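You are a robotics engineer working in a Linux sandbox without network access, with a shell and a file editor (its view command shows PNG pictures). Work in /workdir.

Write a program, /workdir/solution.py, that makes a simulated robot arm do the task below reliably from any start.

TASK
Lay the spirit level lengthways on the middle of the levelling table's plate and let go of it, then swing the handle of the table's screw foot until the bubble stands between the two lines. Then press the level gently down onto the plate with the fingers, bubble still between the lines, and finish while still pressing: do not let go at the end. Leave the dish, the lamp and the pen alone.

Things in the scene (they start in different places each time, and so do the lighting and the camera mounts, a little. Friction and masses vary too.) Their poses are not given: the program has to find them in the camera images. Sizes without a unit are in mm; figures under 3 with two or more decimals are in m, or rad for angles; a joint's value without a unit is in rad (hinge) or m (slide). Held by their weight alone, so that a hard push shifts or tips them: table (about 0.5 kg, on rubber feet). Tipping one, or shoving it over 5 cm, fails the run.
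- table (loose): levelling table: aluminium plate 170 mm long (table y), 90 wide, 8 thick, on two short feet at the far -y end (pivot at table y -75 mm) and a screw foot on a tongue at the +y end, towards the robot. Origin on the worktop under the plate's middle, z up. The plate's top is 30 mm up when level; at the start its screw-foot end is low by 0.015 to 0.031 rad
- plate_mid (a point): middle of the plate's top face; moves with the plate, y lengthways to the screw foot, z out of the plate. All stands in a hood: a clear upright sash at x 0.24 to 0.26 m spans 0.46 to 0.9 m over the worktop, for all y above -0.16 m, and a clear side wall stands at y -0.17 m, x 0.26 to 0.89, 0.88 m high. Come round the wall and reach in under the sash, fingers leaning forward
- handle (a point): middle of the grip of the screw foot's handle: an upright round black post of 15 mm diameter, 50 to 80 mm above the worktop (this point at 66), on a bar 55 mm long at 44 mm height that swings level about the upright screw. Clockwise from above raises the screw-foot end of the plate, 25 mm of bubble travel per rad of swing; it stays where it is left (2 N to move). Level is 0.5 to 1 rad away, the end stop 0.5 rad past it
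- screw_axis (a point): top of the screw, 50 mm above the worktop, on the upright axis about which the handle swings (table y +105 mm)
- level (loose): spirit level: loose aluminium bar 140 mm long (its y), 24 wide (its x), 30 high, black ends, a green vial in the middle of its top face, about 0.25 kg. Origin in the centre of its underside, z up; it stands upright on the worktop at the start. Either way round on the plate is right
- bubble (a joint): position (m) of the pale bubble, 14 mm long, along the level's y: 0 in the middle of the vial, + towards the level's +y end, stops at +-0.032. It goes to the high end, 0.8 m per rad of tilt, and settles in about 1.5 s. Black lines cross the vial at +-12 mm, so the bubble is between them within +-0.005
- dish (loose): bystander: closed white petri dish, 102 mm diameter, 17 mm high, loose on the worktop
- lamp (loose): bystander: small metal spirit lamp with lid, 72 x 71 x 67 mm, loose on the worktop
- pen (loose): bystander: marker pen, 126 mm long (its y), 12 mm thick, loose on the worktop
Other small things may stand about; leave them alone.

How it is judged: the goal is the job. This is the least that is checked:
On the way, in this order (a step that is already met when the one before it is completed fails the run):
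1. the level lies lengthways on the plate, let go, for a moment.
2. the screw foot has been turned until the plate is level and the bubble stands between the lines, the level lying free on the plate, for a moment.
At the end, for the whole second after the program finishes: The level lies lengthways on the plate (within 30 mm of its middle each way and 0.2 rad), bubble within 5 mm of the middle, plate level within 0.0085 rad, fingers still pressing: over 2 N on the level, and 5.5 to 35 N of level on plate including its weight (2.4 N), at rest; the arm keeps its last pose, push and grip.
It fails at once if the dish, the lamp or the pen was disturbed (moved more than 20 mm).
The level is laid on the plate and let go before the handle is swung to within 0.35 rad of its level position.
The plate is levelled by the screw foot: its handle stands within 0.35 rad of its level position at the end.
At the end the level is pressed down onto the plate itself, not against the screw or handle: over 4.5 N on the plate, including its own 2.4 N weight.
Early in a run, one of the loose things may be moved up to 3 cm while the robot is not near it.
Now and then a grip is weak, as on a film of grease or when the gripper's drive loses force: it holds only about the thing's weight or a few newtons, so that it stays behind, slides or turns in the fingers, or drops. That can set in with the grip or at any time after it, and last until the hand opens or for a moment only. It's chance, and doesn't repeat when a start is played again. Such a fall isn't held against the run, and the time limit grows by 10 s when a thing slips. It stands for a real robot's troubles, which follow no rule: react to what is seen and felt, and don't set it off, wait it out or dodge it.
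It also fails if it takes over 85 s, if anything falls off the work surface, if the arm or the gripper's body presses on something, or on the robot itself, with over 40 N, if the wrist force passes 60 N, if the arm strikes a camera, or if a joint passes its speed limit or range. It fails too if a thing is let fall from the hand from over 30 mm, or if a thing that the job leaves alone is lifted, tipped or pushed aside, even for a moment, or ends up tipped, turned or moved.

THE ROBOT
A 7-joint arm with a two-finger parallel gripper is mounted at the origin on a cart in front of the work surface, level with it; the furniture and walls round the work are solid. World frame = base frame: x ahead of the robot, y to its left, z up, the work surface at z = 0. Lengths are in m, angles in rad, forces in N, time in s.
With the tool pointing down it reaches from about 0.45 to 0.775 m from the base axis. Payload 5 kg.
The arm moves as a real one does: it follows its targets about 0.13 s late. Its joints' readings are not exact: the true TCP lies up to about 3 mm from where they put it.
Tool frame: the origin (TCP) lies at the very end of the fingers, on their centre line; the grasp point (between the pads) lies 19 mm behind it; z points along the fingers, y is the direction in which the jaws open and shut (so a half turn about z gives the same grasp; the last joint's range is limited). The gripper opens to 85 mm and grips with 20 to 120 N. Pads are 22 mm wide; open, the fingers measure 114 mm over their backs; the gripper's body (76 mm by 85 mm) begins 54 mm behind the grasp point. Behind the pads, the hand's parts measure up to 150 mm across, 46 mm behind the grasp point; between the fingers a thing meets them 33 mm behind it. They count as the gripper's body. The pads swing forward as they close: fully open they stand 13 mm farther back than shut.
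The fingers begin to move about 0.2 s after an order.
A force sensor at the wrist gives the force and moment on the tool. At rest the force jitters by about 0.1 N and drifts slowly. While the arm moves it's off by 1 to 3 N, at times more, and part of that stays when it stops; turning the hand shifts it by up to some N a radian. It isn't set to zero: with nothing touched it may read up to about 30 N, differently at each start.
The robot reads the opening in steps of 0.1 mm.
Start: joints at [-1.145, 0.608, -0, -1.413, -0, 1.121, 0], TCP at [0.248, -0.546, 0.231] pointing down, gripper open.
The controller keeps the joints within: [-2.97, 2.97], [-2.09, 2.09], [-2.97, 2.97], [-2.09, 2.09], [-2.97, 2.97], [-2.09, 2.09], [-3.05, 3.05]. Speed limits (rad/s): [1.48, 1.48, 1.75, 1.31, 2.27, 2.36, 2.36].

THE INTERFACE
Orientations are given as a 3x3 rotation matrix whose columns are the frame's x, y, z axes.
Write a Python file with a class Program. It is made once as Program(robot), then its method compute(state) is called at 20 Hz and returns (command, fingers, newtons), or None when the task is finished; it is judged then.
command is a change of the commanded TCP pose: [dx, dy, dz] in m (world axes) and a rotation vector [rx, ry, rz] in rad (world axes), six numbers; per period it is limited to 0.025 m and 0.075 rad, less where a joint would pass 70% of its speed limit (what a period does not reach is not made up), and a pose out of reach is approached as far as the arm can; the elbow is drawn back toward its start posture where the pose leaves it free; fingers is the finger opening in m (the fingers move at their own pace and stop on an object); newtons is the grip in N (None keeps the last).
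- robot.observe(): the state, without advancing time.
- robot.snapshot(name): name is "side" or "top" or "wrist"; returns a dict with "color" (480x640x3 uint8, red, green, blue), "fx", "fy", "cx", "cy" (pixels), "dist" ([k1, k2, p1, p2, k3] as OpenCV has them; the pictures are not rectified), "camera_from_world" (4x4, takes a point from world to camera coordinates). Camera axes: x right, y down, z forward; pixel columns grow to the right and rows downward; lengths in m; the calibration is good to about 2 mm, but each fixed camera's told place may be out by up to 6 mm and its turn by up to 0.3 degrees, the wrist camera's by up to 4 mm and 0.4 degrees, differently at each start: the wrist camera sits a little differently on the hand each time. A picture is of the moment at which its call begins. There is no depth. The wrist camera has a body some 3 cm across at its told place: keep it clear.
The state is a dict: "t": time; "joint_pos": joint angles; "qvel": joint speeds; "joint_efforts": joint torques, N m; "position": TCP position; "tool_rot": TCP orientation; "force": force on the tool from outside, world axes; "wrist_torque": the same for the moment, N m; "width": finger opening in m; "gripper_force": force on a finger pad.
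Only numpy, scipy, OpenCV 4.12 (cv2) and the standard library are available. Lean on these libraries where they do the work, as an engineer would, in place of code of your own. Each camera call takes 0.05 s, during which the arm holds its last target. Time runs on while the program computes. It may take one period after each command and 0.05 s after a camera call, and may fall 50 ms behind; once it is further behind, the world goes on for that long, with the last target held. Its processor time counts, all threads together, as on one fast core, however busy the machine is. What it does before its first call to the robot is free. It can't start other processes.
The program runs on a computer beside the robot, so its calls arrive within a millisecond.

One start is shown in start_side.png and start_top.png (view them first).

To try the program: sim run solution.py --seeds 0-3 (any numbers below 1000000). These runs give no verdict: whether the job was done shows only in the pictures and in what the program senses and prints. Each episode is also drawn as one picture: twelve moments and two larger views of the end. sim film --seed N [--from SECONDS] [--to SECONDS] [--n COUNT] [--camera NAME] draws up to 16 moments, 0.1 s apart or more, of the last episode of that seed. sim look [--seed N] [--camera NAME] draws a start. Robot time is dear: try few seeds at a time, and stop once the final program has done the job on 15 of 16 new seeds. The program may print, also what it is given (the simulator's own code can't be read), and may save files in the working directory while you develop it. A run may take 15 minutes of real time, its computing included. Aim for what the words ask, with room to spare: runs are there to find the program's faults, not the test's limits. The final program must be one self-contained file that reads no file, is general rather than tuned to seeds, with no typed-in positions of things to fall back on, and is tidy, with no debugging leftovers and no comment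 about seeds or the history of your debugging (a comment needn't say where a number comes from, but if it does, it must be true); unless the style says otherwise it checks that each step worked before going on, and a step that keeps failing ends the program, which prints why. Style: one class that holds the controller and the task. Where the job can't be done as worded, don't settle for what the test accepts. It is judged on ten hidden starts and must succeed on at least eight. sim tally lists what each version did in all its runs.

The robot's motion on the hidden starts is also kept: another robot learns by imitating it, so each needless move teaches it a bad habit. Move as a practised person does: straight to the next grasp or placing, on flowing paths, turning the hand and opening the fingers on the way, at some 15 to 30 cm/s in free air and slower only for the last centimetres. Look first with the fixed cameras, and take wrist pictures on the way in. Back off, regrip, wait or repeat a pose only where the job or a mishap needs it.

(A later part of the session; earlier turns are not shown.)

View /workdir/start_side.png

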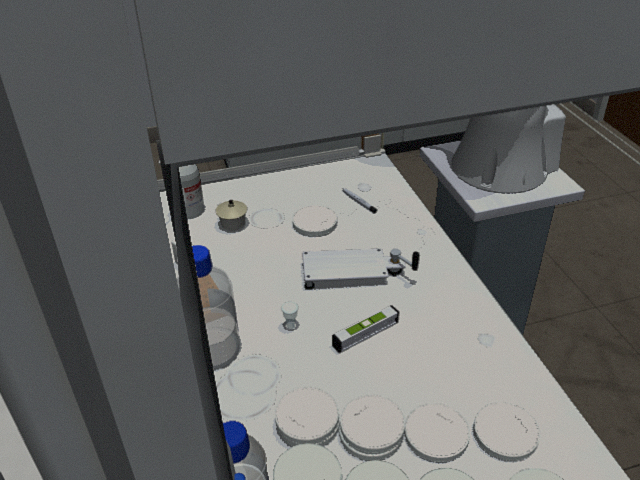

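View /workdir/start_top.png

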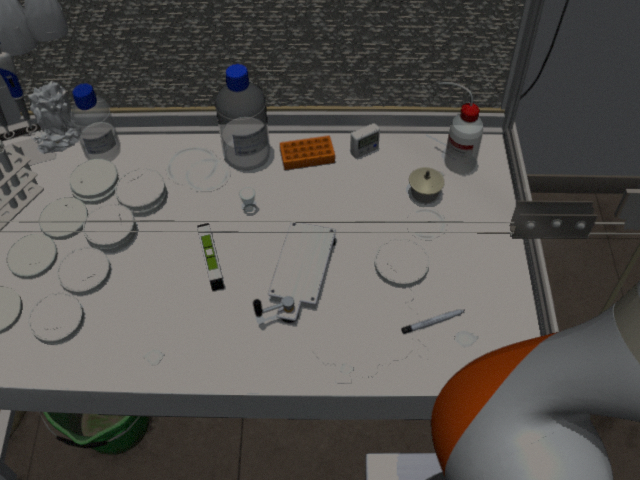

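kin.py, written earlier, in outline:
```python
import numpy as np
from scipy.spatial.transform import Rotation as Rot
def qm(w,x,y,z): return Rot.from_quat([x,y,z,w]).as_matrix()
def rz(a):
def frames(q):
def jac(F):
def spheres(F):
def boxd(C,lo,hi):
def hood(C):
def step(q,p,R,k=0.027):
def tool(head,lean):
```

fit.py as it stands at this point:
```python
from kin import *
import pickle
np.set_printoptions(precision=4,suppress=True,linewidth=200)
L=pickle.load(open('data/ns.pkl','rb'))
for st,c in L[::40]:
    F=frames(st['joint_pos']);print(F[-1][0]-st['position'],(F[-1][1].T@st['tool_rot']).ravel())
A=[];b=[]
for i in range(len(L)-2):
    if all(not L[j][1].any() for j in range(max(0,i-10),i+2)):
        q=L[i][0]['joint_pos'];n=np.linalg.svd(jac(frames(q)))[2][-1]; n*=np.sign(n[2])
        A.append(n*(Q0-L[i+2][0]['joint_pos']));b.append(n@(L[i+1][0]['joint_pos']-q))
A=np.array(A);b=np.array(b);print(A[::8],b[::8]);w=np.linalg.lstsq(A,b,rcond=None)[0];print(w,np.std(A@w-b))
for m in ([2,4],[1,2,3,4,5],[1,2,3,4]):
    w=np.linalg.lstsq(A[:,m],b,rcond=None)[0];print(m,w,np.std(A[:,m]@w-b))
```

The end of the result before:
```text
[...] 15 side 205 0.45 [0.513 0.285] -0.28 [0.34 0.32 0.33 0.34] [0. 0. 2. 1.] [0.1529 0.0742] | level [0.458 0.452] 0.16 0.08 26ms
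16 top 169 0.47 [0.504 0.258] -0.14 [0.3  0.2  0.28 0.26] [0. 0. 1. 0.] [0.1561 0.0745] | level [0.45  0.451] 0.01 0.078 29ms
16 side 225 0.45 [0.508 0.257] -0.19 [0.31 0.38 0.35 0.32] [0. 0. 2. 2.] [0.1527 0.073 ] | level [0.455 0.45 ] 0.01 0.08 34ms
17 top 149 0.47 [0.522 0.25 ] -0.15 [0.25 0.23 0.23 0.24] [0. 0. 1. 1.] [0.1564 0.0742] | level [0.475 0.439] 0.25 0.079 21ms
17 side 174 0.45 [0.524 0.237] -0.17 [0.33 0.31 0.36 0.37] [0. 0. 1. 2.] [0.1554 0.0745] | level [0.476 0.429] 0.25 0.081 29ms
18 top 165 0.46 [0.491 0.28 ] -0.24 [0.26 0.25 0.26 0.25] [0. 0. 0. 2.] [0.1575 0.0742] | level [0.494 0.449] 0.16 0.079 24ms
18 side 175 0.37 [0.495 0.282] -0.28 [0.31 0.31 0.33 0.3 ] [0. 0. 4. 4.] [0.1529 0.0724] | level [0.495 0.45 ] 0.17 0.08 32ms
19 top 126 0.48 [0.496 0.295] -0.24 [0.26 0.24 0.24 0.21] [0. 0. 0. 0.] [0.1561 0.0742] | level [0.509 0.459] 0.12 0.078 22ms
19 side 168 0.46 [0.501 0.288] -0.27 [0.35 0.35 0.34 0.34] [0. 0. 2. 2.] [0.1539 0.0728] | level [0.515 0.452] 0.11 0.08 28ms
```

```bash
cd /workdir; cat >> kin.py <<'E'
def zyz(M,sg):
    b=sg*np.arccos(np.clip(M[2,2],-1,1));return np.arctan2(sg*M[1,2],sg*M[0,2]),b,np.arctan2(sg*M[2,1],-sg*M[2,0])
def ry(a):
    c,s=np.cos(a),np.sin(a);return np.array([[c,0,s],[0,1,0],[-s,0,c]])
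def ik(p,R,psi,s2,s6):
    w=p-R[:,2]*.2994-[0,0,.36];d=np.linalg.norm(w);u=w/d
    up=np.array([0,0,1.])-u*u[2];up/=np.linalg.norm(up);left=np.cross(up,u);e=np.cos(psi)*up+np.sin(psi)*left
    a=np.arccos((.42**2+d*d-.16)/(.84*d));z=np.cos(a)*u+np.sin(a)*e;x=np.sin(a)*u-np.cos(a)*e
    M=np.c_[x,np.cross(z,x),z];q4=-np.arccos((d*d-.42**2-.16)/(.336))
    return np.array([*zyz(M,s2),q4,*zyz((M@ry(-q4)).T@R@RT.T,s6)])
E
cat > eq3.py <<'E'
from kin import *
np.set_printoptions(precision=2,suppress=True,linewidth=200)
q=ik(np.array([.5,.3,.05]),tool(.1,.6),.7,1,-1);print(frames(q)[-1],tool(.1,.6))
ps=np.radians(np.arange(-130,131,1))
for name,p,heads in (('level',(.51,.44,.015),(0,.3)),('plate',(.48,.25,.045),(0.05,-.25)),('plate',(.54,.28,.045),(0.05,-.25))):
  for h in heads:
    for lean in (0,10,20,30,40):
      for s2,s6 in((1,1),(1,-1),(-1,1),(-1,-1)):
        Q=np.array([ik(np.array(p),tool(h,np.radians(lean)),a,s2,s6) for a in ps]);c=(W*(Q-Q0)**2).sum(1)
        for i in range(1,len(ps)-1):
            if c[i]<c[i-1] and c[i]<c[i+1] and abs(Q[i+1]-Q[i-1])[1:6].max()<1:
                d=hood(spheres(frames(Q[i]))).min()
                if d>-.01:print(name,p[0],h,lean,s2,s6,'psi',round(np.degrees(ps[i])),Q[i],'clr %.3f'%d)
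E
python3 eq3.py
```

```text
(array([0.5 , 0.3 , 0.05]), array([[ 0.82,  0.1 ,  0.56],
       [ 0.08, -1.  ,  0.06],
       [ 0.56, -0.  , -0.83]])) [[ 0.82  0.1   0.56]
 [ 0.08 -1.    0.06]
 [ 0.56  0.   -0.83]]
level 0.51 0 0 -1 -1 psi -85 [-3.01 -1.58 -1.68 -1.21  1.6  -1.47 -1.81] clr 0.016
level 0.51 0 0 -1 -1 psi 85 [-1.85 -1.58  1.68 -1.21 -1.6  -1.47 -3.05] clr 0.009
level 0.51 0 10 -1 -1 psi 78 [-1.73 -1.51  1.78 -1.36 -1.69 -1.2  -3.07] clr 0.007
level 0.51 0 20 -1 -1 psi 75 [-1.62 -1.48  1.84 -1.49 -1.71 -0.96 -3.07] clr 0.038
level 0.51 0 30 1 -1 psi 56 [ 1.53  1.29 -1.02 -1.59 -2.   -0.52 -2.96] clr 0.025
level 0.51 0 30 -1 1 psi 44 [-1.71 -1.17  2.3  -1.59  0.83  0.39  0.38] clr -0.006
level 0.51 0 30 -1 -1 psi 74 [-1.52 -1.49  1.88 -1.59 -1.69 -0.74 -3.06] clr 0.066
level 0.51 0 40 1 1 psi 36 [ 1.43  1.13 -0.69 -1.66 -0.17  0.16  1.36] clr 0.010
level 0.51 0 40 1 -1 psi 62 [ 1.65  1.38 -1.07 -1.66 -1.88 -0.37 -2.95] clr 0.076
level 0.51 0 40 -1 1 psi 41 [-1.66 -1.18  2.37 -1.66  0.29  0.17  0.95] clr 0.024
level 0.51 0 40 -1 -1 psi 74 [-1.43 -1.52  1.92 -1.66 -1.68 -0.53 -3.02] clr 0.105
level 0.51 0.3 0 -1 -1 psi -85 [-3.01 -1.58 -1.68 -1.21  1.6  -1.47 -2.11] clr 0.016
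level 0.51 0.3 0 -1 -1 psi 85 [-1.85 -1.58  1.68 -1.21 -1.6  -1.47  2.93] clr 0.009
level 0.51 0.3 10 -1 -1 psi 75 [-1.74 -1.47  1.83 -1.4  -1.67 -1.17  2.86] clr -0.004
level 0.51 0.3 20 -1 -1 psi 67 [-1.66 -1.38  1.94 -1.55 -1.64 -0.88  2.77] clr 0.012
level 0.51 0.3 30 -1 1 psi 56 [-1.64 -1.27  2.11 -1.68  1.6   0.54 -0.54] clr 0.017
level 0.51 0.3 30 -1 -1 psi 59 [-1.62 -1.31  2.07 -1.68 -1.52 -0.58  2.61] clr 0.026
level 0.51 0.3 40 1 1 psi 56 [ 1.58  1.3  -0.99 -1.78  2.06  0.38 -0.92] clr 0.054
level 0.51 0.3 40 -1 1 psi 74 [-1.46 -1.51  1.92 -1.78  2.03  0.6  -0.68] clr 0.099
plate 0.48 0.05 30 -1 1 psi 62 [-1.61 -1.25  1.97 -2.09  1.87  0.65 -0.78] clr 0.013
plate 0.48 0.05 40 1 1 psi 68 [ 1.65  1.37 -1.18 -2.17  2.24  0.6  -0.96] clr 0.071
plate 0.48 0.05 40 -1 1 psi 77 [-1.45 -1.5   1.88 -2.17  2.2   0.71 -0.82] clr 0.093
plate 0.48 0.05 40 -1 -1 psi 39 [-1.75 -1.    2.33 -2.17 -0.32 -0.31  1.31] clr -0.005
plate 0.48 -0.25 30 -1 -1 psi 57 [-1.6  -1.19  2.03 -2.   -1.71 -0.49  3.04] clr 0.004
plate 0.48 -0.25 40 1 -1 psi 47 [ 1.54  1.11 -0.93 -2.05 -1.67 -0.12  3.02] clr 0.022
plate 0.48 -0.25 40 -1 1 psi 62 [-1.48 -1.3   2.02 -2.05  1.62  0.35 -0.14] clr 0.060
plate 0.48 -0.25 40 -1 -1 psi 53 [-1.55 -1.18  2.13 -2.05 -1.59 -0.21  2.99] clr 0.037
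plate 0.54 0.05 40 1 1 psi 61 [ 1.5   1.29 -1.11 -1.98  2.12  0.48 -0.94] clr 0.025
plate 0.54 0.05 40 -1 1 psi 74 [-1.57 -1.46  1.89 -1.98  2.08  0.64 -0.75] clr 0.060
plate 0.54 -0.25 30 -1 -1 psi 65 [-1.67 -1.32  1.95 -1.8  -1.76 -0.63 -3.13] clr 0.003
plate 0.54 -0.25 40 1 -1 psi 57 [ 1.51  1.25 -1.05 -1.86 -1.85 -0.3  -3.03] clr 0.019
plate 0.54 -0.25 40 -1 -1 psi 66 [-1.58 -1.36  1.98 -1.86 -1.69 -0.43 -3.11] clr 0.042
```

```bash
cd /workdir; cat > eq4.py <<'E'
from kin import *
np.set_printoptions(precision=3,suppress=True,linewidth=200)
q00=np.array([1.5,1.2,-.8,-1.8,0,0,1.])
for name,c,h in (('level',(.53,.42,.02),.35),('level',(.53,.42,.02),0),('level',(.53,.42,.07),.2),('level',(.45,.42,.02),.35),('plate',(.54,.24,.05),.05),('plate',(.54,.24,.05),-.28),('plate',(.5,.265,.05),-.12),('plate',(.466,.247,.05),-.1),('plate',(.46,.24,.05),.05)):
  for f in (.01,.03,.05):
    o=[]
    for lean in (46,50,54,58,62):
        p=np.array(c)+f*np.array([np.cos(h),np.sin(h),0]);q=settle(p,tool(h,np.radians(lean)),q00);d=hood(spheres(frames(q)))
        o.append('%4.0f/%.2f'%(d.min()*1e3,-q[3]))
    print(name,c,h,f,*o)
E
python3 eq4.py
```

```text
level (0.53, 0.42, 0.02) 0.35 0.01  -52/1.82  -40/1.84  -27/1.86   -8/1.87   19/1.88
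level (0.53, 0.42, 0.02) 0.35 0.03  -66/1.77  -55/1.79  -42/1.81  -23/1.82    1/1.83
level (0.53, 0.42, 0.02) 0.35 0.05  -79/1.71  -68/1.74  -55/1.76  -35/1.77  -13/1.78
level (0.53, 0.42, 0.02) 0 0.01   25/1.68   58/1.70   93/1.70  128/1.71  151/1.70
level (0.53, 0.42, 0.02) 0 0.03    6/1.64   39/1.66   75/1.67  112/1.67  150/1.67
level (0.53, 0.42, 0.02) 0 0.05  -12/1.60   22/1.62   58/1.63   96/1.63  135/1.63
level (0.53, 0.42, 0.07) 0.2 0.01  -17/1.80    9/1.83   36/1.85   65/1.86   92/1.87
level (0.53, 0.42, 0.07) 0.2 0.03  -31/1.75   -5/1.78   23/1.80   46/1.82   74/1.82
level (0.53, 0.42, 0.07) 0.2 0.05  -43/1.70  -17/1.73    6/1.75   27/1.77   54/1.78
level (0.45, 0.42, 0.02) 0.35 0.01   29/1.97   49/1.99   72/2.00  103/2.01  142/2.00
level (0.45, 0.42, 0.02) 0.35 0.03   13/1.92   30/1.94   51/1.96   79/1.96  115/1.96
level (0.45, 0.42, 0.02) 0.35 0.05   -3/1.87   13/1.89   32/1.91   57/1.92   89/1.92
plate (0.54, 0.24, 0.05) 0.05 0.01  -63/2.07  -51/2.09  -37/2.11  -18/2.11   15/2.12
plate (0.54, 0.24, 0.05) 0.05 0.03  -78/2.02  -68/2.05  -55/2.06  -39/2.07  -10/2.07
plate (0.54, 0.24, 0.05) 0.05 0.05  -73/1.97  -82/2.00  -73/2.01  -59/2.03  -32/2.03
plate (0.54, 0.24, 0.05) -0.28 0.01   -5/1.94   23/1.95   53/1.95   87/1.95  120/1.95
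plate (0.54, 0.24, 0.05) -0.28 0.03  -21/1.91    3/1.92   33/1.92   69/1.93  107/1.92
plate (0.54, 0.24, 0.05) -0.28 0.05  -40/1.87  -17/1.88   15/1.89   51/1.90   90/1.89
plate (0.5, 0.265, 0.05) -0.12 0.01   17/2.05   46/2.06   75/2.07   99/2.07  126/2.06
plate (0.5, 0.265, 0.05) -0.12 0.03    1/2.01   33/2.03   61/2.03   96/2.04  120/2.03
plate (0.5, 0.265, 0.05) -0.12 0.05  -15/1.97   12/1.99   39/2.00   74/2.00  115/2.00
plate (0.466, 0.247, 0.05) -0.1 0.01   29/2.16   57/2.17   82/2.17  108/2.17  137/2.17
plate (0.466, 0.247, 0.05) -0.1 0.03   16/2.12   46/2.14   75/2.14  101/2.14  128/2.14
plate (0.466, 0.247, 0.05) -0.1 0.05   -0/2.09   30/2.10   58/2.11   93/2.11  121/2.11
plate (0.46, 0.24, 0.05) 0.05 0.01    3/2.24   31/2.25   57/2.26   92/2.26  128/2.26
plate (0.46, 0.24, 0.05) 0.05 0.03  -15/2.20    9/2.21   32/2.22   63/2.23  108/2.23
plate (0.46, 0.24, 0.05) 0.05 0.05  -33/2.16  -11/2.17    9/2.18   36/2.19   76/2.19
```

```bash
cd /workdir; cat > eq5.py <<'E'
from kin import *
np.set_printoptions(precision=3,suppress=True,linewidth=200)
ps=np.radians(np.arange(10,131,1))
for name,c,h in (('level',(.53,.42,.02),.35),('level',(.53,.42,.02),0),('level',(.45,.42,.02),.35),('level',(.45,.46,.02),0),('plate',(.54,.24,.05),.05),('plate',(.54,.24,.05),-.28),('plate',(.5,.265,.05),-.12),('plate',(.466,.247,.05),-.1),('plate',(.46,.24,.05),.05),('handle',(.39,.33,.06),-.3),('handle',(.39,.33,.06),-.6)):
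  for f in (.02,):
    for lean in (35,40,45,50,55,60):
      p=np.array(c)+f*np.array([np.cos(h),np.sin(h),0]);o=[]
      for s6 in(1,-1):
        Q=np.array([ik(np.array(p),tool(h,np.radians(lean)),a,-1,s6) for a in ps]);cs=(W*(Q-Q0)**2).sum(1)
        for i in range(1,len(ps)-1):
            if cs[i]<cs[i-1] and cs[i]<cs[i+1] and abs(Q[i+1]-Q[i-1])[1:6].max()<1:
                d=hood(spheres(frames(Q[i]))).min()
                o.append('[psi %3.0f q5 %5.2f q6 %5.2f q7 %5.2f clr %4.0f]'%(np.degrees(ps[i]),*Q[i,4:],d*1e3))
      print(name,c,h,lean,'q4 %.2f'%Q[0,3],*o)
E
python3 eq5.py
```

```text
level (0.53, 0.42, 0.02) 0.35 35 q4 -1.70 [psi  64 q5  1.88 q6  0.61 q7 -0.79 clr   24] [psi  18 q5 -0.13 q6 -0.03 q7  0.69 clr  -72] [psi  49 q5 -1.33 q6 -0.41 q7  2.24 clr  -17]
level (0.53, 0.42, 0.02) 0.35 40 q4 -1.75 [psi  72 q5  2.10 q6  0.64 q7 -0.86 clr   67] [psi  29 q5 -0.43 q6 -0.17 q7  1.14 clr  -57]
level (0.53, 0.42, 0.02) 0.35 45 q4 -1.79 [psi  80 q5  2.28 q6  0.66 q7 -0.89 clr  112] [psi  41 q5 -0.40 q6 -0.30 q7  1.29 clr  -15]
level (0.53, 0.42, 0.02) 0.35 50 q4 -1.82 [psi  17 q5 -2.66 q6  0.46 q7 -3.00 clr  -79] [psi  89 q5  2.44 q6  0.68 q7 -0.86 clr  129] [psi  50 q5 -0.26 q6 -0.40 q7  1.31 clr   24]
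level (0.53, 0.42, 0.02) 0.35 55 q4 -1.84 [psi  26 q5 -2.73 q6  0.54 q7 -2.78 clr  -46] [psi  98 q5  2.57 q6  0.68 q7 -0.80 clr  130] [psi  58 q5 -0.11 q6 -0.46 q7  1.32 clr   67]
level (0.53, 0.42, 0.02) 0.35 60 q4 -1.85 [psi  34 q5 -2.71 q6  0.62 q7 -2.64 clr   -8] [psi 109 q5  2.66 q6  0.67 q7 -0.68 clr  130] [psi  67 q5  0.01 q6 -0.50 q7  1.38 clr  117]
level (0.53, 0.42, 0.02) 0 35 q4 -1.59 [psi  38 q5  0.55 q6  0.24 q7  0.56 clr  -32] [psi  12 q5  2.17 q6 -0.32 q7 -1.34 clr  -75] [psi  73 q5 -1.65 q6 -0.63 q7 -3.14 clr   63]
level (0.53, 0.42, 0.02) 0 40 q4 -1.63 [psi  39 q5  0.29 q6  0.14 q7  0.86 clr  -15] [psi  19 q5  2.00 q6 -0.27 q7 -1.06 clr  -71] [psi  72 q5 -1.64 q6 -0.51 q7 -3.13 clr   80]
level (0.53, 0.42, 0.02) 0 45 q4 -1.66 [psi  44 q5  0.13 q6  0.08 q7  1.11 clr   12] [psi  28 q5  1.84 q6 -0.22 q7 -0.78 clr  -35] [psi  72 q5 -1.60 q6 -0.40 q7 -3.13 clr   99]
level (0.53, 0.42, 0.02) 0 50 q4 -1.68 [psi  51 q5  0.02 q6  0.04 q7  1.33 clr   49] [psi  39 q5  1.72 q6 -0.16 q7 -0.50 clr   10] [psi  71 q5 -1.59 q6 -0.27 q7 -3.12 clr  116]
level (0.53, 0.42, 0.02) 0 55 q4 -1.69 [psi  50 q5  1.62 q6 -0.12 q7 -0.24 clr   61] [psi  72 q5 -1.57 q6 -0.17 q7 -3.08 clr  130]
level (0.53, 0.42, 0.02) 0 60 q4 -1.69 [psi  59 q5  1.61 q6 -0.11 q7 -0.09 clr  109] [psi  77 q5 -1.59 q6 -0.13 q7 -2.97 clr  130]
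level (0.45, 0.42, 0.02) 0.35 35 q4 -1.87 [psi  67 q5  1.96 q6  0.62 q7 -0.77 clr   77] [psi  24 q5 -0.25 q6 -0.10 q7  0.97 clr  -28]
level (0.45, 0.42, 0.02) 0.35 40 q4 -1.91 [psi  75 q5  2.14 q6  0.65 q7 -0.80 clr  117] [psi  35 q5 -0.36 q6 -0.23 q7  1.24 clr   16]
level (0.45, 0.42, 0.02) 0.35 45 q4 -1.94 [psi  15 q5 -2.52 q6  0.42 q7 -3.07 clr  -33] [psi  83 q5  2.30 q6  0.67 q7 -0.80 clr  131] [psi  45 q5 -0.30 q6 -0.33 q7  1.34 clr   55]
level (0.45, 0.42, 0.02) 0.35 50 q4 -1.97 [psi  21 q5 -2.59 q6  0.51 q7 -2.89 clr   -6] [psi  92 q5  2.42 q6  0.68 q7 -0.74 clr  132] [psi  53 q5 -0.16 q6 -0.40 q7  1.36 clr   89]
level (0.45, 0.42, 0.02) 0.35 55 q4 -1.98 [psi  28 q5 -2.60 q6  0.58 q7 -2.74 clr   24] [psi 101 q5  2.51 q6  0.67 q7 -0.65 clr  133] [psi  61 q5 -0.04 q6 -0.45 q7  1.40 clr  118]
level (0.45, 0.42, 0.02) 0.35 60 q4 -1.99 [psi  35 q5 -2.56 q6  0.65 q7 -2.63 clr   59] [psi 111 q5  2.56 q6  0.65 q7 -0.50 clr  134] [psi  69 q5  0.08 q6 -0.47 q7  1.44 clr  131]
level (0.45, 0.46, 0.02) 0 35 q4 -1.65 [psi  42 q5  0.54 q6  0.29 q7  0.73 clr   29] [psi  13 q5  2.20 q6 -0.38 q7 -1.22 clr  -40] [psi  75 q5 -1.73 q6 -0.66 q7 -2.94 clr  105]
level (0.45, 0.46, 0.02) 0 40 q4 -1.68 [psi  44 q5  0.37 q6  0.22 q7  0.95 clr   50] [psi  19 q5  2.09 q6 -0.35 q7 -1.02 clr   -9] [psi  76 q5 -1.74 q6 -0.57 q7 -2.90 clr  121]
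level (0.45, 0.46, 0.02) 0 45 q4 -1.70 [psi  48 q5  0.22 q6  0.17 q7  1.18 clr   74] [psi  26 q5  2.01 q6 -0.32 q7 -0.83 clr   26] [psi  79 q5 -1.73 q6 -0.50 q7 -2.84 clr  131]
level (0.45, 0.46, 0.02) 0 50 q4 -1.71 [psi  54 q5  0.15 q6  0.15 q7  1.34 clr   97] [psi  32 q5  1.93 q6 -0.33 q7 -0.66 clr   56] [psi  83 q5 -1.73 q6 -0.46 q7 -2.76 clr  131]
level (0.45, 0.46, 0.02) 0 55 q4 -1.71 [psi  60 q5  0.05 q6  0.14 q7  1.55 clr  124] [psi  38 q5  1.89 q6 -0.34 q7 -0.52 clr   89] [psi  88 q5 -1.75 q6 -0.43 q7 -2.65 clr  132]
level (0.45, 0.46, 0.02) 0 60 q4 -1.70 [psi  67 q5  0.04 q6  0.15 q7  1.66 clr  131] [psi  42 q5  1.85 q6 -0.38 q7 -0.40 clr  116] [psi  94 q5 -1.80 q6 -0.42 q7 -2.51 clr  133]
plate (0.54, 0.24, 0.05) 0.05 35 q4 -1.96 [psi  66 q5  1.97 q6  0.66 q7 -0.86 clr   -5] [psi  23 q5 -0.35 q6 -0.12 q7  1.01 clr  -73]
plate (0.54, 0.24, 0.05) 0.05 40 q4 -2.00 [psi  73 q5  2.15 q6  0.69 q7 -0.90 clr   33] [psi  34 q5 -0.42 q6 -0.26 q7  1.23 clr  -66]
plate (0.54, 0.24, 0.05) 0.05 45 q4 -2.04 [psi  13 q5 -2.57 q6  0.44 q7 -3.08 clr  -80] [psi  81 q5  2.31 q6  0.72 q7 -0.90 clr   81] [psi  43 q5 -0.31 q6 -0.37 q7  1.28 clr  -31]
plate (0.54, 0.24, 0.05) 0.05 50 q4 -2.07 [psi  20 q5 -2.66 q6  0.53 q7 -2.87 clr  -81] [psi  88 q5  2.45 q6  0.72 q7 -0.88 clr  125] [psi  50 q5 -0.17 q6 -0.45 q7  1.27 clr   -6]
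plate (0.54, 0.24, 0.05) 0.05 55 q4 -2.09 [psi  27 q5 -2.68 q6  0.62 q7 -2.71 clr  -64] [psi  97 q5  2.56 q6  0.72 q7 -0.80 clr  129] [psi  57 q5 -0.03 q6 -0.51 q7  1.29 clr   27]
plate (0.54, 0.24, 0.05) 0.05 60 q4 -2.09 [psi  33 q5 -2.64 q6  0.70 q7 -2.62 clr  -45] [psi 107 q5  2.63 q6  0.70 q7 -0.67 clr  130] [psi  65 q5  0.08 q6 -0.55 q7  1.35 clr   73]
plate (0.54, 0.24, 0.05) -0.28 35 q4 -1.86 [psi  33 q5  0.31 q6  0.13 q7  0.78 clr  -74] [psi  16 q5  2.03 q6 -0.25 q7 -1.09 clr  -75] [psi  62 q5 -1.68 q6 -0.49 q7  3.04 clr   -4]
plate (0.54, 0.24, 0.05) -0.28 40 q4 -1.90 [psi  37 q5  0.04 q6  0.06 q7  1.12 clr  -55] [psi  25 q5  1.84 q6 -0.18 q7 -0.79 clr  -75] [psi  60 q5 -1.63 q6 -0.35 q7  3.02 clr    8]
plate (0.54, 0.24, 0.05) -0.28 45 q4 -1.92 [psi  66 q5  1.65 q6  0.33 q7 -0.16 clr   42] [psi  39 q5  1.66 q6 -0.07 q7 -0.43 clr  -32] [psi  56 q5 -1.56 q6 -0.18 q7  2.95 clr   13]
plate (0.54, 0.24, 0.05) -0.28 50 q4 -1.93 [psi  38 q5 -1.78 q6  0.19 q7  3.05 clr  -23] [psi  76 q5  1.77 q6  0.36 q7 -0.13 clr   94] [psi  51 q5  0.13 q6 -0.03 q7  1.27 clr   12]
plate (0.54, 0.24, 0.05) -0.28 55 q4 -1.94 [psi  40 q5 -1.82 q6  0.28 q7 -3.12 clr  -10] [psi  83 q5  1.81 q6  0.35 q7 -0.05 clr  129] [psi  59 q5  0.00 q6 -0.04 q7  1.52 clr   52]
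plate (0.54, 0.24, 0.05) -0.28 60 q4 -1.94 [psi  46 q5 -1.81 q6  0.31 q7 -3.02 clr   19] [psi  88 q5  1.81 q6  0.31 q7  0.06 clr  130] [psi  67 q5 -0.05 q6 -0.04 q7  1.71 clr   98]
plate (0.5, 0.265, 0.05) -0.12 35 q4 -1.97 [psi  61 q5  1.69 q6  0.48 q7 -0.42 clr   12] [psi  23 q5  1.70 q6 -0.09 q7 -0.77 clr  -71] [psi  48 q5 -1.53 q6 -0.29 q7  2.68 clr  -21]
plate (0.5, 0.265, 0.05) -0.12 40 q4 -2.00 [psi  21 q5 -1.94 q6  0.22 q7  2.89 clr  -63] [psi  70 q5  1.86 q6  0.51 q7 -0.45 clr   56] [psi  36 q5 -0.16 q6 -0.07 q7  1.25 clr  -30]
plate (0.5, 0.265, 0.05) -0.12 45 q4 -2.03 [psi  23 q5 -2.09 q6  0.31 q7  3.11 clr  -46] [psi  79 q5  1.98 q6  0.54 q7 -0.42 clr  101] [psi  44 q5 -0.14 q6 -0.13 q7  1.36 clr    9]
plate (0.5, 0.265, 0.05) -0.12 50 q4 -2.04 [psi  27 q5 -2.16 q6  0.39 q7 -3.02 clr  -21] [psi  87 q5  2.07 q6  0.55 q7 -0.36 clr  130] [psi  52 q5 -0.08 q6 -0.18 q7  1.44 clr   47]
plate (0.5, 0.265, 0.05) -0.12 55 q4 -2.05 [psi  31 q5 -2.16 q6  0.46 q7 -2.92 clr   -2] [psi  94 q5  2.12 q6  0.53 q7 -0.28 clr  131] [psi  60 q5 -0.02 q6 -0.20 q7  1.52 clr   82]
plate (0.5, 0.265, 0.05) -0.12 60 q4 -2.05 [psi  36 q5 -2.13 q6  0.51 q7 -2.84 clr   20] [psi 101 q5  2.13 q6  0.50 q7 -0.15 clr  131] [psi  68 q5  0.05 q6 -0.20 q7  1.59 clr  113]
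plate (0.466, 0.247, 0.05) -0.1 35 q4 -2.08 [psi  17 q5 -1.97 q6  0.19 q7  2.84 clr  -74] [psi  66 q5  1.85 q6  0.57 q7 -0.54 clr   40] [psi  29 q5 -0.06 q6 -0.06 q7  1.04 clr  -49]
plate (0.466, 0.247, 0.05) -0.1 40 q4 -2.11 [psi  18 q5 -2.15 q6  0.30 q7  3.08 clr  -54] [psi  74 q5  1.99 q6  0.59 q7 -0.54 clr   84] [psi  37 q5 -0.14 q6 -0.15 q7  1.24 clr  -11]
plate (0.466, 0.247, 0.05) -0.1 45 q4 -2.14 [psi  21 q5 -2.23 q6  0.39 q7 -3.04 clr  -29] [psi  82 q5  2.09 q6  0.60 q7 -0.50 clr  108] [psi  45 q5 -0.11 q6 -0.21 q7  1.35 clr   22]
plate (0.466, 0.247, 0.05) -0.1 50 q4 -2.15 [psi  25 q5 -2.26 q6  0.47 q7 -2.91 clr   -6] [psi  90 q5  2.17 q6  0.60 q7 -0.42 clr  130] [psi  53 q5 -0.05 q6 -0.25 q7  1.44 clr   58]
plate (0.466, 0.247, 0.05) -0.1 55 q4 -2.16 [psi  30 q5 -2.25 q6  0.52 q7 -2.80 clr   16] [psi  97 q5  2.21 q6  0.58 q7 -0.32 clr  132] [psi  61 q5  0.01 q6 -0.27 q7  1.53 clr   89]
plate (0.466, 0.247, 0.05) -0.1 60 q4 -2.16 [psi  35 q5 -2.20 q6  0.57 q7 -2.73 clr   40] [psi 104 q5  2.21 q6  0.55 q7 -0.18 clr  133] [psi  69 q5  0.07 q6 -0.26 q7  1.62 clr  123]
plate (0.46, 0.24, 0.05) 0.05 35 q4 -2.15 [psi  69 q5  2.05 q6  0.69 q7 -0.86 clr   47] [psi  30 q5 -0.41 q6 -0.22 q7  1.24 clr  -48]
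plate (0.46, 0.24, 0.05) 0.05 40 q4 -2.18 [psi  12 q5 -2.50 q6  0.41 q7 -3.08 clr  -67] [psi  76 q5  2.21 q6  0.72 q7 -0.87 clr   88] [psi  38 q5 -0.30 q6 -0.32 q7  1.26 clr  -11]
plate (0.46, 0.24, 0.05) 0.05 45 q4 -2.21 [psi  17 q5 -2.58 q6  0.51 q7 -2.90 clr  -43] [psi  84 q5  2.34 q6  0.74 q7 -0.83 clr  106] [psi  46 q5 -0.21 q6 -0.41 q7  1.31 clr   23]
plate (0.46, 0.24, 0.05) 0.05 50 q4 -2.23 [psi  23 q5 -2.60 q6  0.60 q7 -2.74 clr  -21] [psi  92 q5  2.45 q6  0.74 q7 -0.76 clr  128] [psi  53 q5 -0.08 q6 -0.47 q7  1.34 clr   59]
plate (0.46, 0.24, 0.05) 0.05 55 q4 -2.24 [psi  29 q5 -2.58 q6  0.67 q7 -2.63 clr    3] [psi 100 q5  2.53 q6  0.72 q7 -0.66 clr  132] [psi  60 q5  0.04 q6 -0.51 q7  1.38 clr   88]
plate (0.46, 0.24, 0.05) 0.05 60 q4 -2.25 [psi  34 q5 -2.51 q6  0.75 q7 -2.55 clr   24] [psi 109 q5  2.57 q6  0.69 q7 -0.51 clr  133] [psi  68 q5  0.14 q6 -0.52 q7  1.46 clr  123]
handle (0.39, 0.33, 0.06) -0.3 35 q4 -1.98 [psi  42 q5  0.41 q6  0.31 q7  1.05 clr   16] [psi  17 q5  2.29 q6 -0.40 q7 -1.00 clr   -1] [psi  70 q5 -1.90 q6 -0.63 q7 -2.72 clr   63]
handle (0.39, 0.33, 0.06) -0.3 40 q4 -1.99 [psi  45 q5  0.28 q6  0.28 q7  1.24 clr   34] [psi  21 q5  2.21 q6 -0.41 q7 -0.85 clr   24] [psi  73 q5 -1.92 q6 -0.58 q7 -2.64 clr   83]
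handle (0.39, 0.33, 0.06) -0.3 45 q4 -1.99 [psi  49 q5  0.18 q6  0.27 q7  1.42 clr   58] [psi  25 q5  2.15 q6 -0.43 q7 -0.72 clr   50] [psi  78 q5 -1.92 q6 -0.57 q7 -2.55 clr  106]
handle (0.39, 0.33, 0.06) -0.3 50 q4 -1.98 [psi  54 q5  0.14 q6  0.27 q7  1.54 clr   87] [psi  29 q5  2.12 q6 -0.45 q7 -0.62 clr   78] [psi  82 q5 -1.96 q6 -0.55 q7 -2.44 clr  131]
handle (0.39, 0.33, 0.06) -0.3 55 q4 -1.97 [psi  58 q5  0.04 q6  0.29 q7  1.71 clr  111] [psi  32 q5  2.09 q6 -0.50 q7 -0.52 clr  104] [psi  88 q5 -1.98 q6 -0.57 q7 -2.34 clr  135]
handle (0.39, 0.33, 0.06) -0.3 60 q4 -1.96 [psi  63 q5  0.03 q6  0.32 q7  1.80 clr  133] [psi  35 q5  2.09 q6 -0.54 q7 -0.45 clr  130] [psi  93 q5 -2.03 q6 -0.58 q7 -2.21 clr  136]
handle (0.39, 0.33, 0.06) -0.6 35 q4 -1.84 [psi  51 q5  0.50 q6  0.60 q7  1.26 clr   21] [psi  16 q5  2.55 q6 -0.63 q7 -1.01 clr  -17] [psi  78 q5 -2.06 q6 -0.88 q7 -2.29 clr   60]
handle (0.39, 0.33, 0.06) -0.6 40 q4 -1.83 [psi  53 q5  0.41 q6  0.60 q7  1.39 clr   37] [psi  19 q5  2.52 q6 -0.65 q7 -0.92 clr    4] [psi  82 q5 -2.09 q6 -0.88 q7 -2.21 clr   77]
handle (0.39, 0.33, 0.06) -0.6 45 q4 -1.82 [psi  55 q5  0.32 q6  0.61 q7  1.52 clr   56] [psi  22 q5  2.49 q6 -0.69 q7 -0.85 clr   26] [psi  86 q5 -2.12 q6 -0.89 q7 -2.13 clr   97]
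handle (0.39, 0.33, 0.06) -0.6 50 q4 -1.80 [psi  58 q5  0.26 q6  0.63 q7  1.62 clr   79] [psi  24 q5  2.45 q6 -0.74 q7 -0.78 clr   48] [psi  90 q5 -2.16 q6 -0.90 q7 -2.05 clr  120]
handle (0.39, 0.33, 0.06) -0.6 55 q4 -1.78 [psi  61 q5  0.21 q6  0.66 q7  1.71 clr  104] [psi  27 q5  2.45 q6 -0.78 q7 -0.73 clr   73] [psi  95 q5 -2.17 q6 -0.93 q7 -1.98 clr  133]
handle (0.39, 0.33, 0.06) -0.6 60 q4 -1.75 [psi  63 q5  0.14 q6  0.70 q7  1.82 clr  128] [psi  29 q5  2.43 q6 -0.84 q7 -0.68 clr   86] [psi  99 q5 -2.21 q6 -0.96 q7 -1.90 clr  134]
```

```bash
cd /workdir; cat > vk.py <<'E'
from kin import *
from scipy.interpolate import BSpline
def vrot(ax,a):
    c,s=np.cos(a),np.sin(a);M=np.zeros(a.shape+(3,3));i,j=(ax+1)%3,(ax+2)%3
    M[...,ax,ax]=1;M[...,i,i]=c;M[...,j,j]=c;M[...,i,j]=-s;M[...,j,i]=s;return M
def vtool(a): return vrot(2,a[...,0])@vrot(1,-a[...,1])@vrot(0,a[...,2])@np.diag([1.,-1,-1])
def vframes(q):
    p=np.zeros(q.shape[:-1]+(3,));R=np.eye(3);P=[];Rs=[];Z=vrot(2,q)
    for i,(o,M) in enumerate(OFF):
        p=p+R@o;R=R@M@Z[...,i,:,:];P.append(p);Rs.append(R)
    P.append(p+R[...,2]*TL);Rs.append(R@RT);return np.stack(P,-2),np.stack(Rs,-3)
def vjac(P,R):
    Z=R[...,:7,:,2];return np.concatenate([np.cross(Z,P[...,7:,:]-P[...,:7,:]),Z],-1).swapaxes(-1,-2)
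def vlog(M): return .5*np.stack([M[...,2,1]-M[...,1,2],M[...,0,2]-M[...,2,0],M[...,1,0]-M[...,0,1]],-1)
def vstep(q,p,Rt,k=.027,lam=1e-5,its=2):
    for it in range(its):
        P,R=vframes(q);J=vjac(P,R);e=np.concatenate([p-P[...,7,:],vlog(Rt@R[...,7,:,:].swapaxes(-1,-2))],-1)
        z=(k if it==0 else 0)*W*(Q0-q);e=e-(J@z[...,None])[...,0]
        q=q+z+(J.swapaxes(-1,-2)@np.linalg.solve(J@J.swapaxes(-1,-2)+lam*np.eye(6),e[...,None]))[...,0]
    return q
def vsim(X,q=None,**kw):
    q=np.broadcast_to(Q0,X.shape[1:-1]+(7,)) if q is None else q;Rt=vtool(X[...,3:]);Q=[]
    for x,R in zip(X,Rt): q=vstep(q,x[...,:3],R,**kw);Q.append(q)
    return np.array(Q)
def vsph(Q):
    P,R=vframes(Q);return P[...,SL,:]+(R[...,SL,:,:]@SC[:,:,None])[...,0]
def basis(n,s,k=3):
    k=min(k,n-1);t=np.r_[[0]*k,np.linspace(0,1,n-k+1),[1]*k];return BSpline(t,np.eye(n),k)(s)
if __name__=='__main__':
    import pickle
    np.set_printoptions(precision=4,suppress=True,linewidth=200)
    L=pickle.load(open('data/ns.pkl','rb'))
    for k in(.025,.027,.03):
        q=L[0][0]['joint_pos'];p=L[0][0]['position'];R=L[0][0]['tool_rot'];Q=[]
        for st,c in L:
            p=p+c[:3];R=Rot.from_rotvec(c[3:]).as_matrix()@R;q=vstep(q,p,R,k);Q.append(q)
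        for i in(20,45,75,105,125,170):print(k,i,Q[i]-L[i+3][0]['joint_pos']*.4-L[i+4][0]['joint_pos']*.6)
E
python3 vk.py
```

```text
0.025 20 [-0.0008  0.0003  0.0012 -0.0006 -0.0007 -0.0009  0.0062]
0.025 45 [-0.0029  0.0002  0.0046  0.     -0.0024  0.0001  0.0017]
0.025 75 [ 0.0007 -0.0003  0.0033 -0.     -0.0018 -0.0002 -0.0044]
0.025 105 [ 0.0024  0.0002 -0.0038 -0.      0.002   0.0001 -0.0014]
0.025 125 [ 0.0008 -0.0003 -0.0041  0.0011  0.0056 -0.0031 -0.0039]
0.025 170 [ 0.0013  0.0002 -0.0019  0.      0.0008 -0.0004 -0.0005]
0.027 20 [ 0.0005  0.0002 -0.0008 -0.0006  0.0004 -0.001   0.0054]
0.027 45 [ 0.0005 -0.     -0.0008  0.      0.0005 -0.     -0.0003]
0.027 75 [ 0.0022 -0.0002  0.0009 -0.     -0.0005 -0.0001 -0.0053]
0.027 105 [-0.0007 -0.0001  0.0011 -0.     -0.0006 -0.0001  0.0004]
0.027 125 [-0.0034 -0.0008  0.0019  0.0011  0.003  -0.0023 -0.0021]
0.027 170 [-0.0005 -0.0001  0.0007  0.     -0.0003  0.0001  0.0002]
0.03 20 [ 0.0024  0.0001 -0.0038 -0.0006  0.002  -0.0011  0.0043]
0.03 45 [ 0.0054 -0.0003 -0.0084  0.      0.0046 -0.0002 -0.0031]
0.03 75 [ 0.004   0.     -0.0019 -0.      0.001   0.     -0.0063]
0.03 105 [-0.0055 -0.0004  0.0086 -0.     -0.0047 -0.0003  0.0032]
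0.03 125 [-0.0093 -0.0015  0.0104  0.0011 -0.0007 -0.001   0.0005]
0.03 170 [-0.0027 -0.0004  0.0038  0.     -0.0016  0.0007  0.0012]
```

```bash
cd /workdir; cat > opt1.py <<'E'
import os;os.environ['OMP_NUM_THREADS']='1';os.environ['OPENBLAS_NUM_THREADS']='1'
from vk import *
from scipy.optimize import least_squares
import sys,pickle
np.set_printoptions(precision=2,suppress=True,linewidth=200)
BASE=np.array([[0,0,.03],[0,0,.14],[-.08,0,.1]]);BR=np.array([.13,.1,.09])
A=np.nonzero(SL>=5)[0];Bi=np.nonzero(SL<=2)[0]
def selfd(C):
    O=np.concatenate([C[...,Bi,:],np.broadcast_to(BASE,C.shape[:-2]+(3,3))],-2);r=np.r_[SR[Bi],BR]
    return (np.linalg.norm(C[...,A,None,:]-O[...,None,:,:],axis=-1)-SR[A,None]-r).min(-1)
pos=lambda x:np.maximum(x,0)
def common(Q,dt,clr=.06):
    P,R=vframes(Q);C=vsph(Q);p=P[...,7,:];Rt=R[...,7,:,:]
    v=np.diff(p,axis=0)/dt;w=vlog(Rt[1:]@Rt[:-1].swapaxes(-1,-2))/dt;dq=np.diff(Q,axis=0)/dt
    r=[60*pos(clr-hood(C)),60*pos(.06-selfd(C)),30*pos(C[...,2]+SR-1.0),20*pos(abs(Q)-LIM+[.3,.2,.3,.08,.4,.3,.3]),20*pos(abs(dq)/VM-.55),
       v*1.5,w*.35,np.diff(v,axis=0)/dt*.8,np.diff(w,axis=0)/dt*.15,np.diff(dq,axis=0)/dt*.08,10*pos(np.linalg.norm(v,axis=-1,keepdims=True)-.3)]
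    return r,P,R
def flat(r): return np.concatenate([np.moveaxis(x,1,0).reshape(x.shape[1],-1) for x in r],1)
def solve(fun,x0,n=60):
    f=lambda x:fun(x[None])[0]
    def j(x):
        F=fun(np.vstack([x,x+1e-5*np.eye(len(x))]));return (F[1:]-F[0]).T/1e-5
    return least_squares(f,x0,j,max_nfev=n)
if __name__=='__main__':
    mode=sys.argv[1];T=float(sys.argv[2]);n=60;dt=T/n;B=basis(12,np.linspace(0,1,n+1))
    goal=np.array([.44,.44,.10]);Rg=tool(.15,np.radians(45))
    if mode=='f':
        G=np.array([Q0,[-1.3,-.1,0,-1.8,0,1.3,0],[-1.3,-.8,.3,-1.95,.3,1.2,0],[-.9,-1.3,1.1,-1.95,1.2,1,-.3],[-.9,-1.55,1.6,-1.9,1.8,.8,-.5],ik(goal,Rg,1.5,-1,1)])
    else:
        G=np.array([Q0,[-1.1,-.2,0,-1.8,0,1.3,0],[0,-.7,0,-1.95,0,1.5,0],[1.5,-.1,0,-1.95,.5,1.3,0],[2,1,-1,-1.9,1.5,.8,-.5],ik(goal,Rg,1.4,1,1)])
    c0=np.array([np.interp(np.linspace(0,1,11)[1:],np.linspace(0,1,6),g) for g in G.T]).T
    def traj(x):
        c=np.concatenate([np.broadcast_to(Q0,(len(x),2,7)),x.reshape(len(x),10,7)],1);return np.einsum('tn,bnj->tbj',B,c)
    def fun(x):
        Q=traj(x);r,P,R=common(Q,dt)
        Qm=(Q[1:]+Q[:-1])/2;J=vjac(*vframes(Qm));z=np.diff(Q,axis=0)/dt-.532*W*(Q0-Qm)
        N=z-(J.swapaxes(-1,-2)@np.linalg.solve(J@J.swapaxes(-1,-2)+1e-6*np.eye(6),J@z[...,None]))[...,0]
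        r+=[N*4,100*(P[-1:,:,7]-goal),30*vlog(Rg@R[-1:,:,7].swapaxes(-1,-2)),10*pos(P[-1:,:,3,2:]-.42)*10,5*pos(1.9-Q[-1:,:,4:5])]
        return flat(r)
    s=solve(fun,c0.ravel(),150);Q=traj(s.x[None])[:,0];P,R=vframes(Q);C=vsph(Q)
    print(mode,T,'cost',s.cost,'len',np.linalg.norm(np.diff(P[:,7],axis=0),axis=1).sum())
    for i in range(0,n+1,4):print(Q[i],P[i,7],'z',R[i,7,:,2],'x',R[i,7,:,0],'clr %.3f self %.3f'%(hood(C[i]).min(),selfd(C[i]).min()))
    pickle.dump(Q,open(f'data/j_{mode}{T}.pkl','wb'))
E
for a in "f 7" "n 7" "f 8.5" "n 8.5"; do python3 opt1.py $a > "log_${a// /}" & done; wait; cat log_*
```

```text
f 7.0 cost 14.281310884907251 len 1.509875815358282
[-1.15  0.61  0.   -1.41  0.    1.12  0.  ] [ 0.25 -0.55  0.23] z [-0.  0. -1.] x [ 0.41 -0.91 -0.  ] clr 0.025 self 0.245
[-1.28  0.4   0.04 -1.61  0.13  1.08 -0.17] [ 0.21 -0.5   0.28] z [ 0.14 -0.01 -0.99] x [ 0.42 -0.9   0.07] clr 0.075 self 0.245
[-1.42  0.03  0.06 -1.89  0.29  1.12 -0.44] [ 0.16 -0.4   0.36] z [ 0.27 -0.06 -0.96] x [ 0.48 -0.85  0.19] clr 0.115 self 0.229
[-1.4  -0.31  0.01 -1.99  0.3   1.33 -0.58] [ 0.14 -0.29  0.43] z [ 0.3  -0.08 -0.95] x [ 0.61 -0.75  0.26] clr 0.073 self 0.192
[-1.33 -0.68  0.03 -2.01  0.28  1.56 -0.56] [ 0.13 -0.17  0.5 ] z [ 0.31 -0.16 -0.94] x [ 0.71 -0.62  0.34] clr 0.062 self 0.133
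[-1.23 -1.05  0.15 -2.01  0.31  1.72 -0.46] [ 0.14 -0.04  0.53] z [ 0.34 -0.3  -0.89] x [ 0.77 -0.46  0.45] clr 0.059 self 0.106
[-1.08 -1.36  0.29 -2.01  0.45  1.79 -0.33] [0.15 0.09 0.51] z [ 0.47 -0.36 -0.8 ] x [ 0.8  -0.21  0.57] clr 0.060 self 0.089
[-0.9  -1.6   0.49 -2.01  0.66  1.75 -0.16] [0.16 0.21 0.46] z [ 0.64 -0.32 -0.7 ] x [0.75 0.04 0.67] clr 0.060 self 0.114
[-0.76 -1.76  0.74 -2.    0.88  1.57  0.06] [0.19 0.32 0.4 ] z [ 0.78 -0.2  -0.6 ] x [0.63 0.19 0.75] clr 0.060 self 0.163
[-0.68 -1.84  1.04 -2.01  1.07  1.22  0.25] [0.23 0.42 0.32] z [ 0.87 -0.04 -0.48] x [0.48 0.24 0.84] clr 0.065 self 0.202
[-0.66 -1.88  1.36 -2.01  1.27  0.76  0.36] [0.29 0.49 0.25] z [ 0.92  0.16 -0.34] x [0.31 0.21 0.93] clr 0.074 self 0.191
[-0.7  -1.89  1.66 -2.01  1.48  0.26  0.39] [0.33 0.52 0.2 ] z [ 0.93  0.32 -0.18] x [0.16 0.08 0.98] clr 0.133 self 0.188
[-0.77 -1.85  1.85 -1.98  1.58 -0.04  0.38] [0.37 0.51 0.16] z [ 0.94  0.33 -0.1 ] x [0.1  0.02 1.  ] clr 0.142 self 0.197
[-0.86 -1.75  1.91 -1.95  1.56 -0.04  0.3 ] [0.39 0.49 0.13] z [ 0.94  0.26 -0.2 ] x [0.19 0.06 0.98] clr 0.139 self 0.208
[-0.98 -1.63  1.86 -1.95  1.67  0.18  0.06] [0.42 0.47 0.11] z [ 0.9   0.16 -0.41] x [0.4  0.08 0.91] clr 0.136 self 0.210
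[-1.19 -1.43  1.82 -1.94  1.73  0.5  -0.26] [0.44 0.44 0.1 ] z [ 0.7   0.13 -0.7 ] x [0.69 0.1  0.71] clr 0.068 self 0.213
f 8.5 cost 11.088069961834853 len 1.5514092838475757
[-1.15  0.61  0.   -1.41  0.    1.12  0.  ] [ 0.25 -0.55  0.23] z [-0.  0. -1.] x [ 0.41 -0.91 -0.  ] clr 0.025 self 0.245
[-1.31  0.36  0.05 -1.64  0.16  1.05 -0.23] [ 0.2  -0.5   0.29] z [ 0.18 -0.04 -0.98] x [ 0.44 -0.89  0.12] clr 0.084 self 0.245
[-1.47 -0.05  0.05 -1.94  0.37  1.07 -0.62] [ 0.16 -0.4   0.38] z [ 0.35 -0.15 -0.93] x [ 0.52 -0.79  0.32] clr 0.118 self 0.220
[-1.43 -0.36 -0.06 -2.01  0.43  1.3  -0.88] [ 0.15 -0.3   0.46] z [ 0.44 -0.16 -0.88] x [ 0.68 -0.59  0.44] clr 0.077 self 0.195
[-1.35 -0.66 -0.06 -2.01  0.41  1.53 -0.9 ] [ 0.15 -0.18  0.52] z [ 0.47 -0.16 -0.87] x [ 0.77 -0.41  0.49] clr 0.062 self 0.150
[-1.29 -0.96  0.04 -2.01  0.41  1.67 -0.77] [ 0.15 -0.07  0.54] z [ 0.46 -0.24 -0.86] x [ 0.81 -0.28  0.51] clr 0.061 self 0.121
[-1.18 -1.26  0.15 -2.01  0.48  1.76 -0.62] [0.16 0.04 0.54] z [ 0.52 -0.32 -0.79] x [ 0.81 -0.12  0.58] clr 0.060 self 0.115
[-1.04 -1.53  0.29 -2.01  0.64  1.79 -0.4 ] [0.16 0.16 0.51] z [ 0.65 -0.3  -0.7 ] x [0.74 0.02 0.67] clr 0.061 self 0.117
[-0.9  -1.73  0.49 -2.01  0.85  1.74 -0.07] [0.17 0.28 0.45] z [ 0.74 -0.21 -0.63] x [0.66 0.06 0.75] clr 0.059 self 0.138
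[-0.77 -1.87  0.77 -2.01  1.06  1.54  0.28] [0.19 0.37 0.37] z [ 0.82 -0.09 -0.57] x [0.57 0.03 0.82] clr 0.080 self 0.190
[-0.69 -1.88  1.12 -2.01  1.27  1.16  0.48] [0.24 0.46 0.28] z [ 0.85  0.09 -0.52] x [ 0.52 -0.01  0.86] clr 0.059 self 0.195
[-0.72 -1.78  1.47 -2.01  1.53  0.68  0.42] [0.3  0.52 0.21] z [ 0.85  0.26 -0.47] x [ 0.5  -0.06  0.87] clr 0.093 self 0.187
[-0.79 -1.75  1.67 -2.01  1.8   0.4   0.26] [0.34 0.52 0.16] z [ 0.86  0.31 -0.4 ] x [ 0.46 -0.13  0.88] clr 0.141 self 0.189
[-0.86 -1.85  1.69 -2.    2.01  0.45  0.12] [0.38 0.5  0.12] z [ 0.86  0.29 -0.42] x [ 0.47 -0.13  0.87] clr 0.139 self 0.195
[-0.98 -1.8   1.67 -1.99  2.02  0.57 -0.04] [0.41 0.47 0.11] z [ 0.81  0.24 -0.53] x [ 0.55 -0.04  0.83] clr 0.128 self 0.199
[-1.16 -1.59  1.69 -1.93  1.76  0.69 -0.18] [0.44 0.44 0.1 ] z [ 0.7   0.12 -0.7 ] x [0.7  0.11 0.71] clr 0.066 self 0.215
n 7.0 cost 35.864825574574986 len 2.0036012323067056
[-1.15  0.61  0.   -1.41  0.    1.12  0.  ] [ 0.25 -0.55  0.23] z [-0.  0. -1.] x [ 0.41 -0.91 -0.  ] clr 0.025 self 0.245
[-1.18  0.4  -0.02 -1.62  0.05  1.08  0.07] [ 0.21 -0.5   0.28] z [ 0.05 -0.03 -1.  ] x [ 0.27 -0.96  0.05] clr 0.062 self 0.245
[-1.22  0.01 -0.04 -1.9   0.07  1.14  0.17] [ 0.14 -0.39  0.35] z [ 0.09 -0.07 -0.99] x [ 0.12 -0.99  0.08] clr 0.100 self 0.228
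[-1.17 -0.33  0.   -1.99 -0.01  1.38  0.14] [ 0.11 -0.27  0.42] z [ 0.03 -0.1  -0.99] x [ 0.25 -0.96  0.1 ] clr 0.068 self 0.179
[-0.99 -0.71  0.1  -2.01 -0.04  1.6  -0.01] [ 0.11 -0.15  0.49] z [ 0.06 -0.25 -0.97] x [ 0.61 -0.76  0.23] clr 0.060 self 0.120
[-0.68 -1.03  0.22 -2.    0.04  1.68 -0.2 ] [ 0.12 -0.02  0.53] z [ 0.33 -0.36 -0.87] x [ 0.88 -0.22  0.42] clr 0.068 self 0.095
[-0.31 -1.17  0.31 -1.98  0.21  1.57 -0.35] [0.13 0.1  0.56] z [ 0.66 -0.13 -0.74] x [0.72 0.39 0.57] clr 0.092 self 0.134
[ 0.07 -1.08  0.34 -1.97  0.39  1.32 -0.5 ] [0.13 0.23 0.6 ] z [ 0.68  0.36 -0.64] x [0.29 0.67 0.68] clr 0.077 self 0.200
[ 0.45 -0.8   0.31 -2.    0.58  0.99 -0.73] [0.12 0.35 0.62] z [ 0.38  0.74 -0.56] x [-0.05  0.62  0.78] clr 0.066 self 0.209
[ 0.83 -0.45  0.22 -2.01  0.85  0.62 -1.03] [0.11 0.48 0.61] z [ 0.08  0.9  -0.42] x [-0.13  0.43  0.89] clr 0.059 self 0.207
[ 1.11 -0.12  0.15 -2.01  1.24  0.31 -1.35] [0.1  0.59 0.53] z [ 0.    0.92 -0.4 ] x [-0.02  0.4   0.92] clr 0.062 self 0.203
[ 1.21  0.14  0.13 -2.01  1.65  0.14 -1.58] [0.11 0.63 0.4 ] z [ 0.05  0.85 -0.53] x [0.2  0.51 0.84] clr 0.060 self 0.201
[ 1.39  0.39 -0.07 -1.97  1.87  0.03 -1.48] [0.15 0.64 0.26] z [ 0.16  0.7  -0.7 ] x [0.51 0.55 0.66] clr 0.058 self 0.209
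[ 1.76  0.69 -0.5  -1.9   1.82 -0.05 -0.99] [0.22 0.61 0.14] z [ 0.41  0.49 -0.77] x [0.68 0.4  0.62] clr 0.086 self 0.221
[ 2.01  1.06 -0.91 -1.93  1.59 -0.01 -0.39] [0.32 0.54 0.1 ] z [ 0.69  0.29 -0.66] x [0.61 0.26 0.75] clr 0.127 self 0.216
[ 1.95  1.38 -1.21 -1.85  1.24  0.33  0.23] [0.44 0.45 0.09] z [ 0.76  0.04 -0.65] x [0.65 0.1  0.75] clr 0.097 self 0.231
n 8.5 cost 24.458312772687243 len 1.917365843921779
[-1.15  0.61  0.   -1.41  0.    1.12  0.  ] [ 0.25 -0.55  0.23] z [-0.  0. -1.] x [ 0.41 -0.91 -0.  ] clr 0.025 self 0.245
[-1.25  0.36  0.02 -1.64  0.1   1.08 -0.08] [ 0.2  -0.49  0.29] z [ 0.11 -0.03 -0.99] x [ 0.36 -0.93  0.07] clr 0.076 self 0.245
[-1.34 -0.1   0.01 -1.94  0.21  1.17 -0.27] [ 0.15 -0.36  0.38] z [ 0.22 -0.09 -0.97] x [ 0.41 -0.9   0.17] clr 0.120 self 0.220
[-1.25 -0.52 -0.02 -2.01  0.2   1.46 -0.46] [ 0.13 -0.22  0.47] z [ 0.25 -0.12 -0.96] x [ 0.66 -0.71  0.26] clr 0.060 self 0.154
[-1.02 -0.94  0.06 -2.01  0.25  1.65 -0.6 ] [ 0.14 -0.06  0.53] z [ 0.39 -0.22 -0.89] x [ 0.86 -0.25  0.44] clr 0.059 self 0.110
[-0.68 -1.21  0.21 -2.    0.41  1.64 -0.72] [0.15 0.09 0.55] z [ 0.63 -0.13 -0.77] x [0.74 0.4  0.54] clr 0.074 self 0.127
[-0.23 -1.1   0.33 -2.01  0.62  1.46 -0.94] [0.14 0.23 0.56] z [ 0.6   0.34 -0.72] x [0.22 0.8  0.56] clr 0.060 self 0.174
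[ 0.18 -0.72  0.47 -2.01  0.84  1.1  -1.28] [0.12 0.39 0.56] z [ 0.24  0.72 -0.66] x [-0.34  0.69  0.63] clr 0.063 self 0.207
[ 0.47 -0.27  0.63 -2.01  0.95  0.6  -1.6 ] [0.1  0.53 0.51] z [ 0.01  0.83 -0.56] x [-0.56  0.47  0.68] clr 0.060 self 0.207
[ 0.69  0.05  0.66 -2.01  0.86  0.19 -1.59] [0.1  0.61 0.42] z [ 0.02  0.83 -0.56] x [-0.55  0.48  0.68] clr 0.062 self 0.202
[ 0.96  0.24  0.44 -2.    0.74 -0.05 -1.41] [0.13 0.64 0.35] z [ 0.12  0.81 -0.58] x [-0.46  0.56  0.69] clr 0.059 self 0.200
[ 1.39  0.4  -0.03 -1.96  0.89 -0.14 -1.41] [0.17 0.65 0.27] z [ 0.27  0.72 -0.64] x [-0.37  0.69  0.62] clr 0.066 self 0.209
[ 1.81  0.68 -0.57 -1.89  1.21 -0.1  -1.42] [0.24 0.63 0.18] z [ 0.49  0.54 -0.69] x [-0.22  0.84  0.5 ] clr 0.079 self 0.222
[ 2.08  1.11 -0.99 -1.85  1.47 -0.02 -1.2 ] [0.31 0.59 0.13] z [ 0.72  0.38 -0.58] x [-0.07  0.87  0.49] clr 0.127 self 0.228
[ 2.21  1.52 -1.21 -1.9   1.51  0.02 -0.64] [0.37 0.53 0.13] z [ 0.89  0.27 -0.37] x [0.05 0.75 0.66] clr 0.158 self 0.221
[ 1.96  1.4  -1.26 -1.87  1.37  0.4   0.09] [0.44 0.45 0.09] z [ 0.74  0.05 -0.67] x [0.67 0.1  0.74] clr 0.086 self 0.230
```

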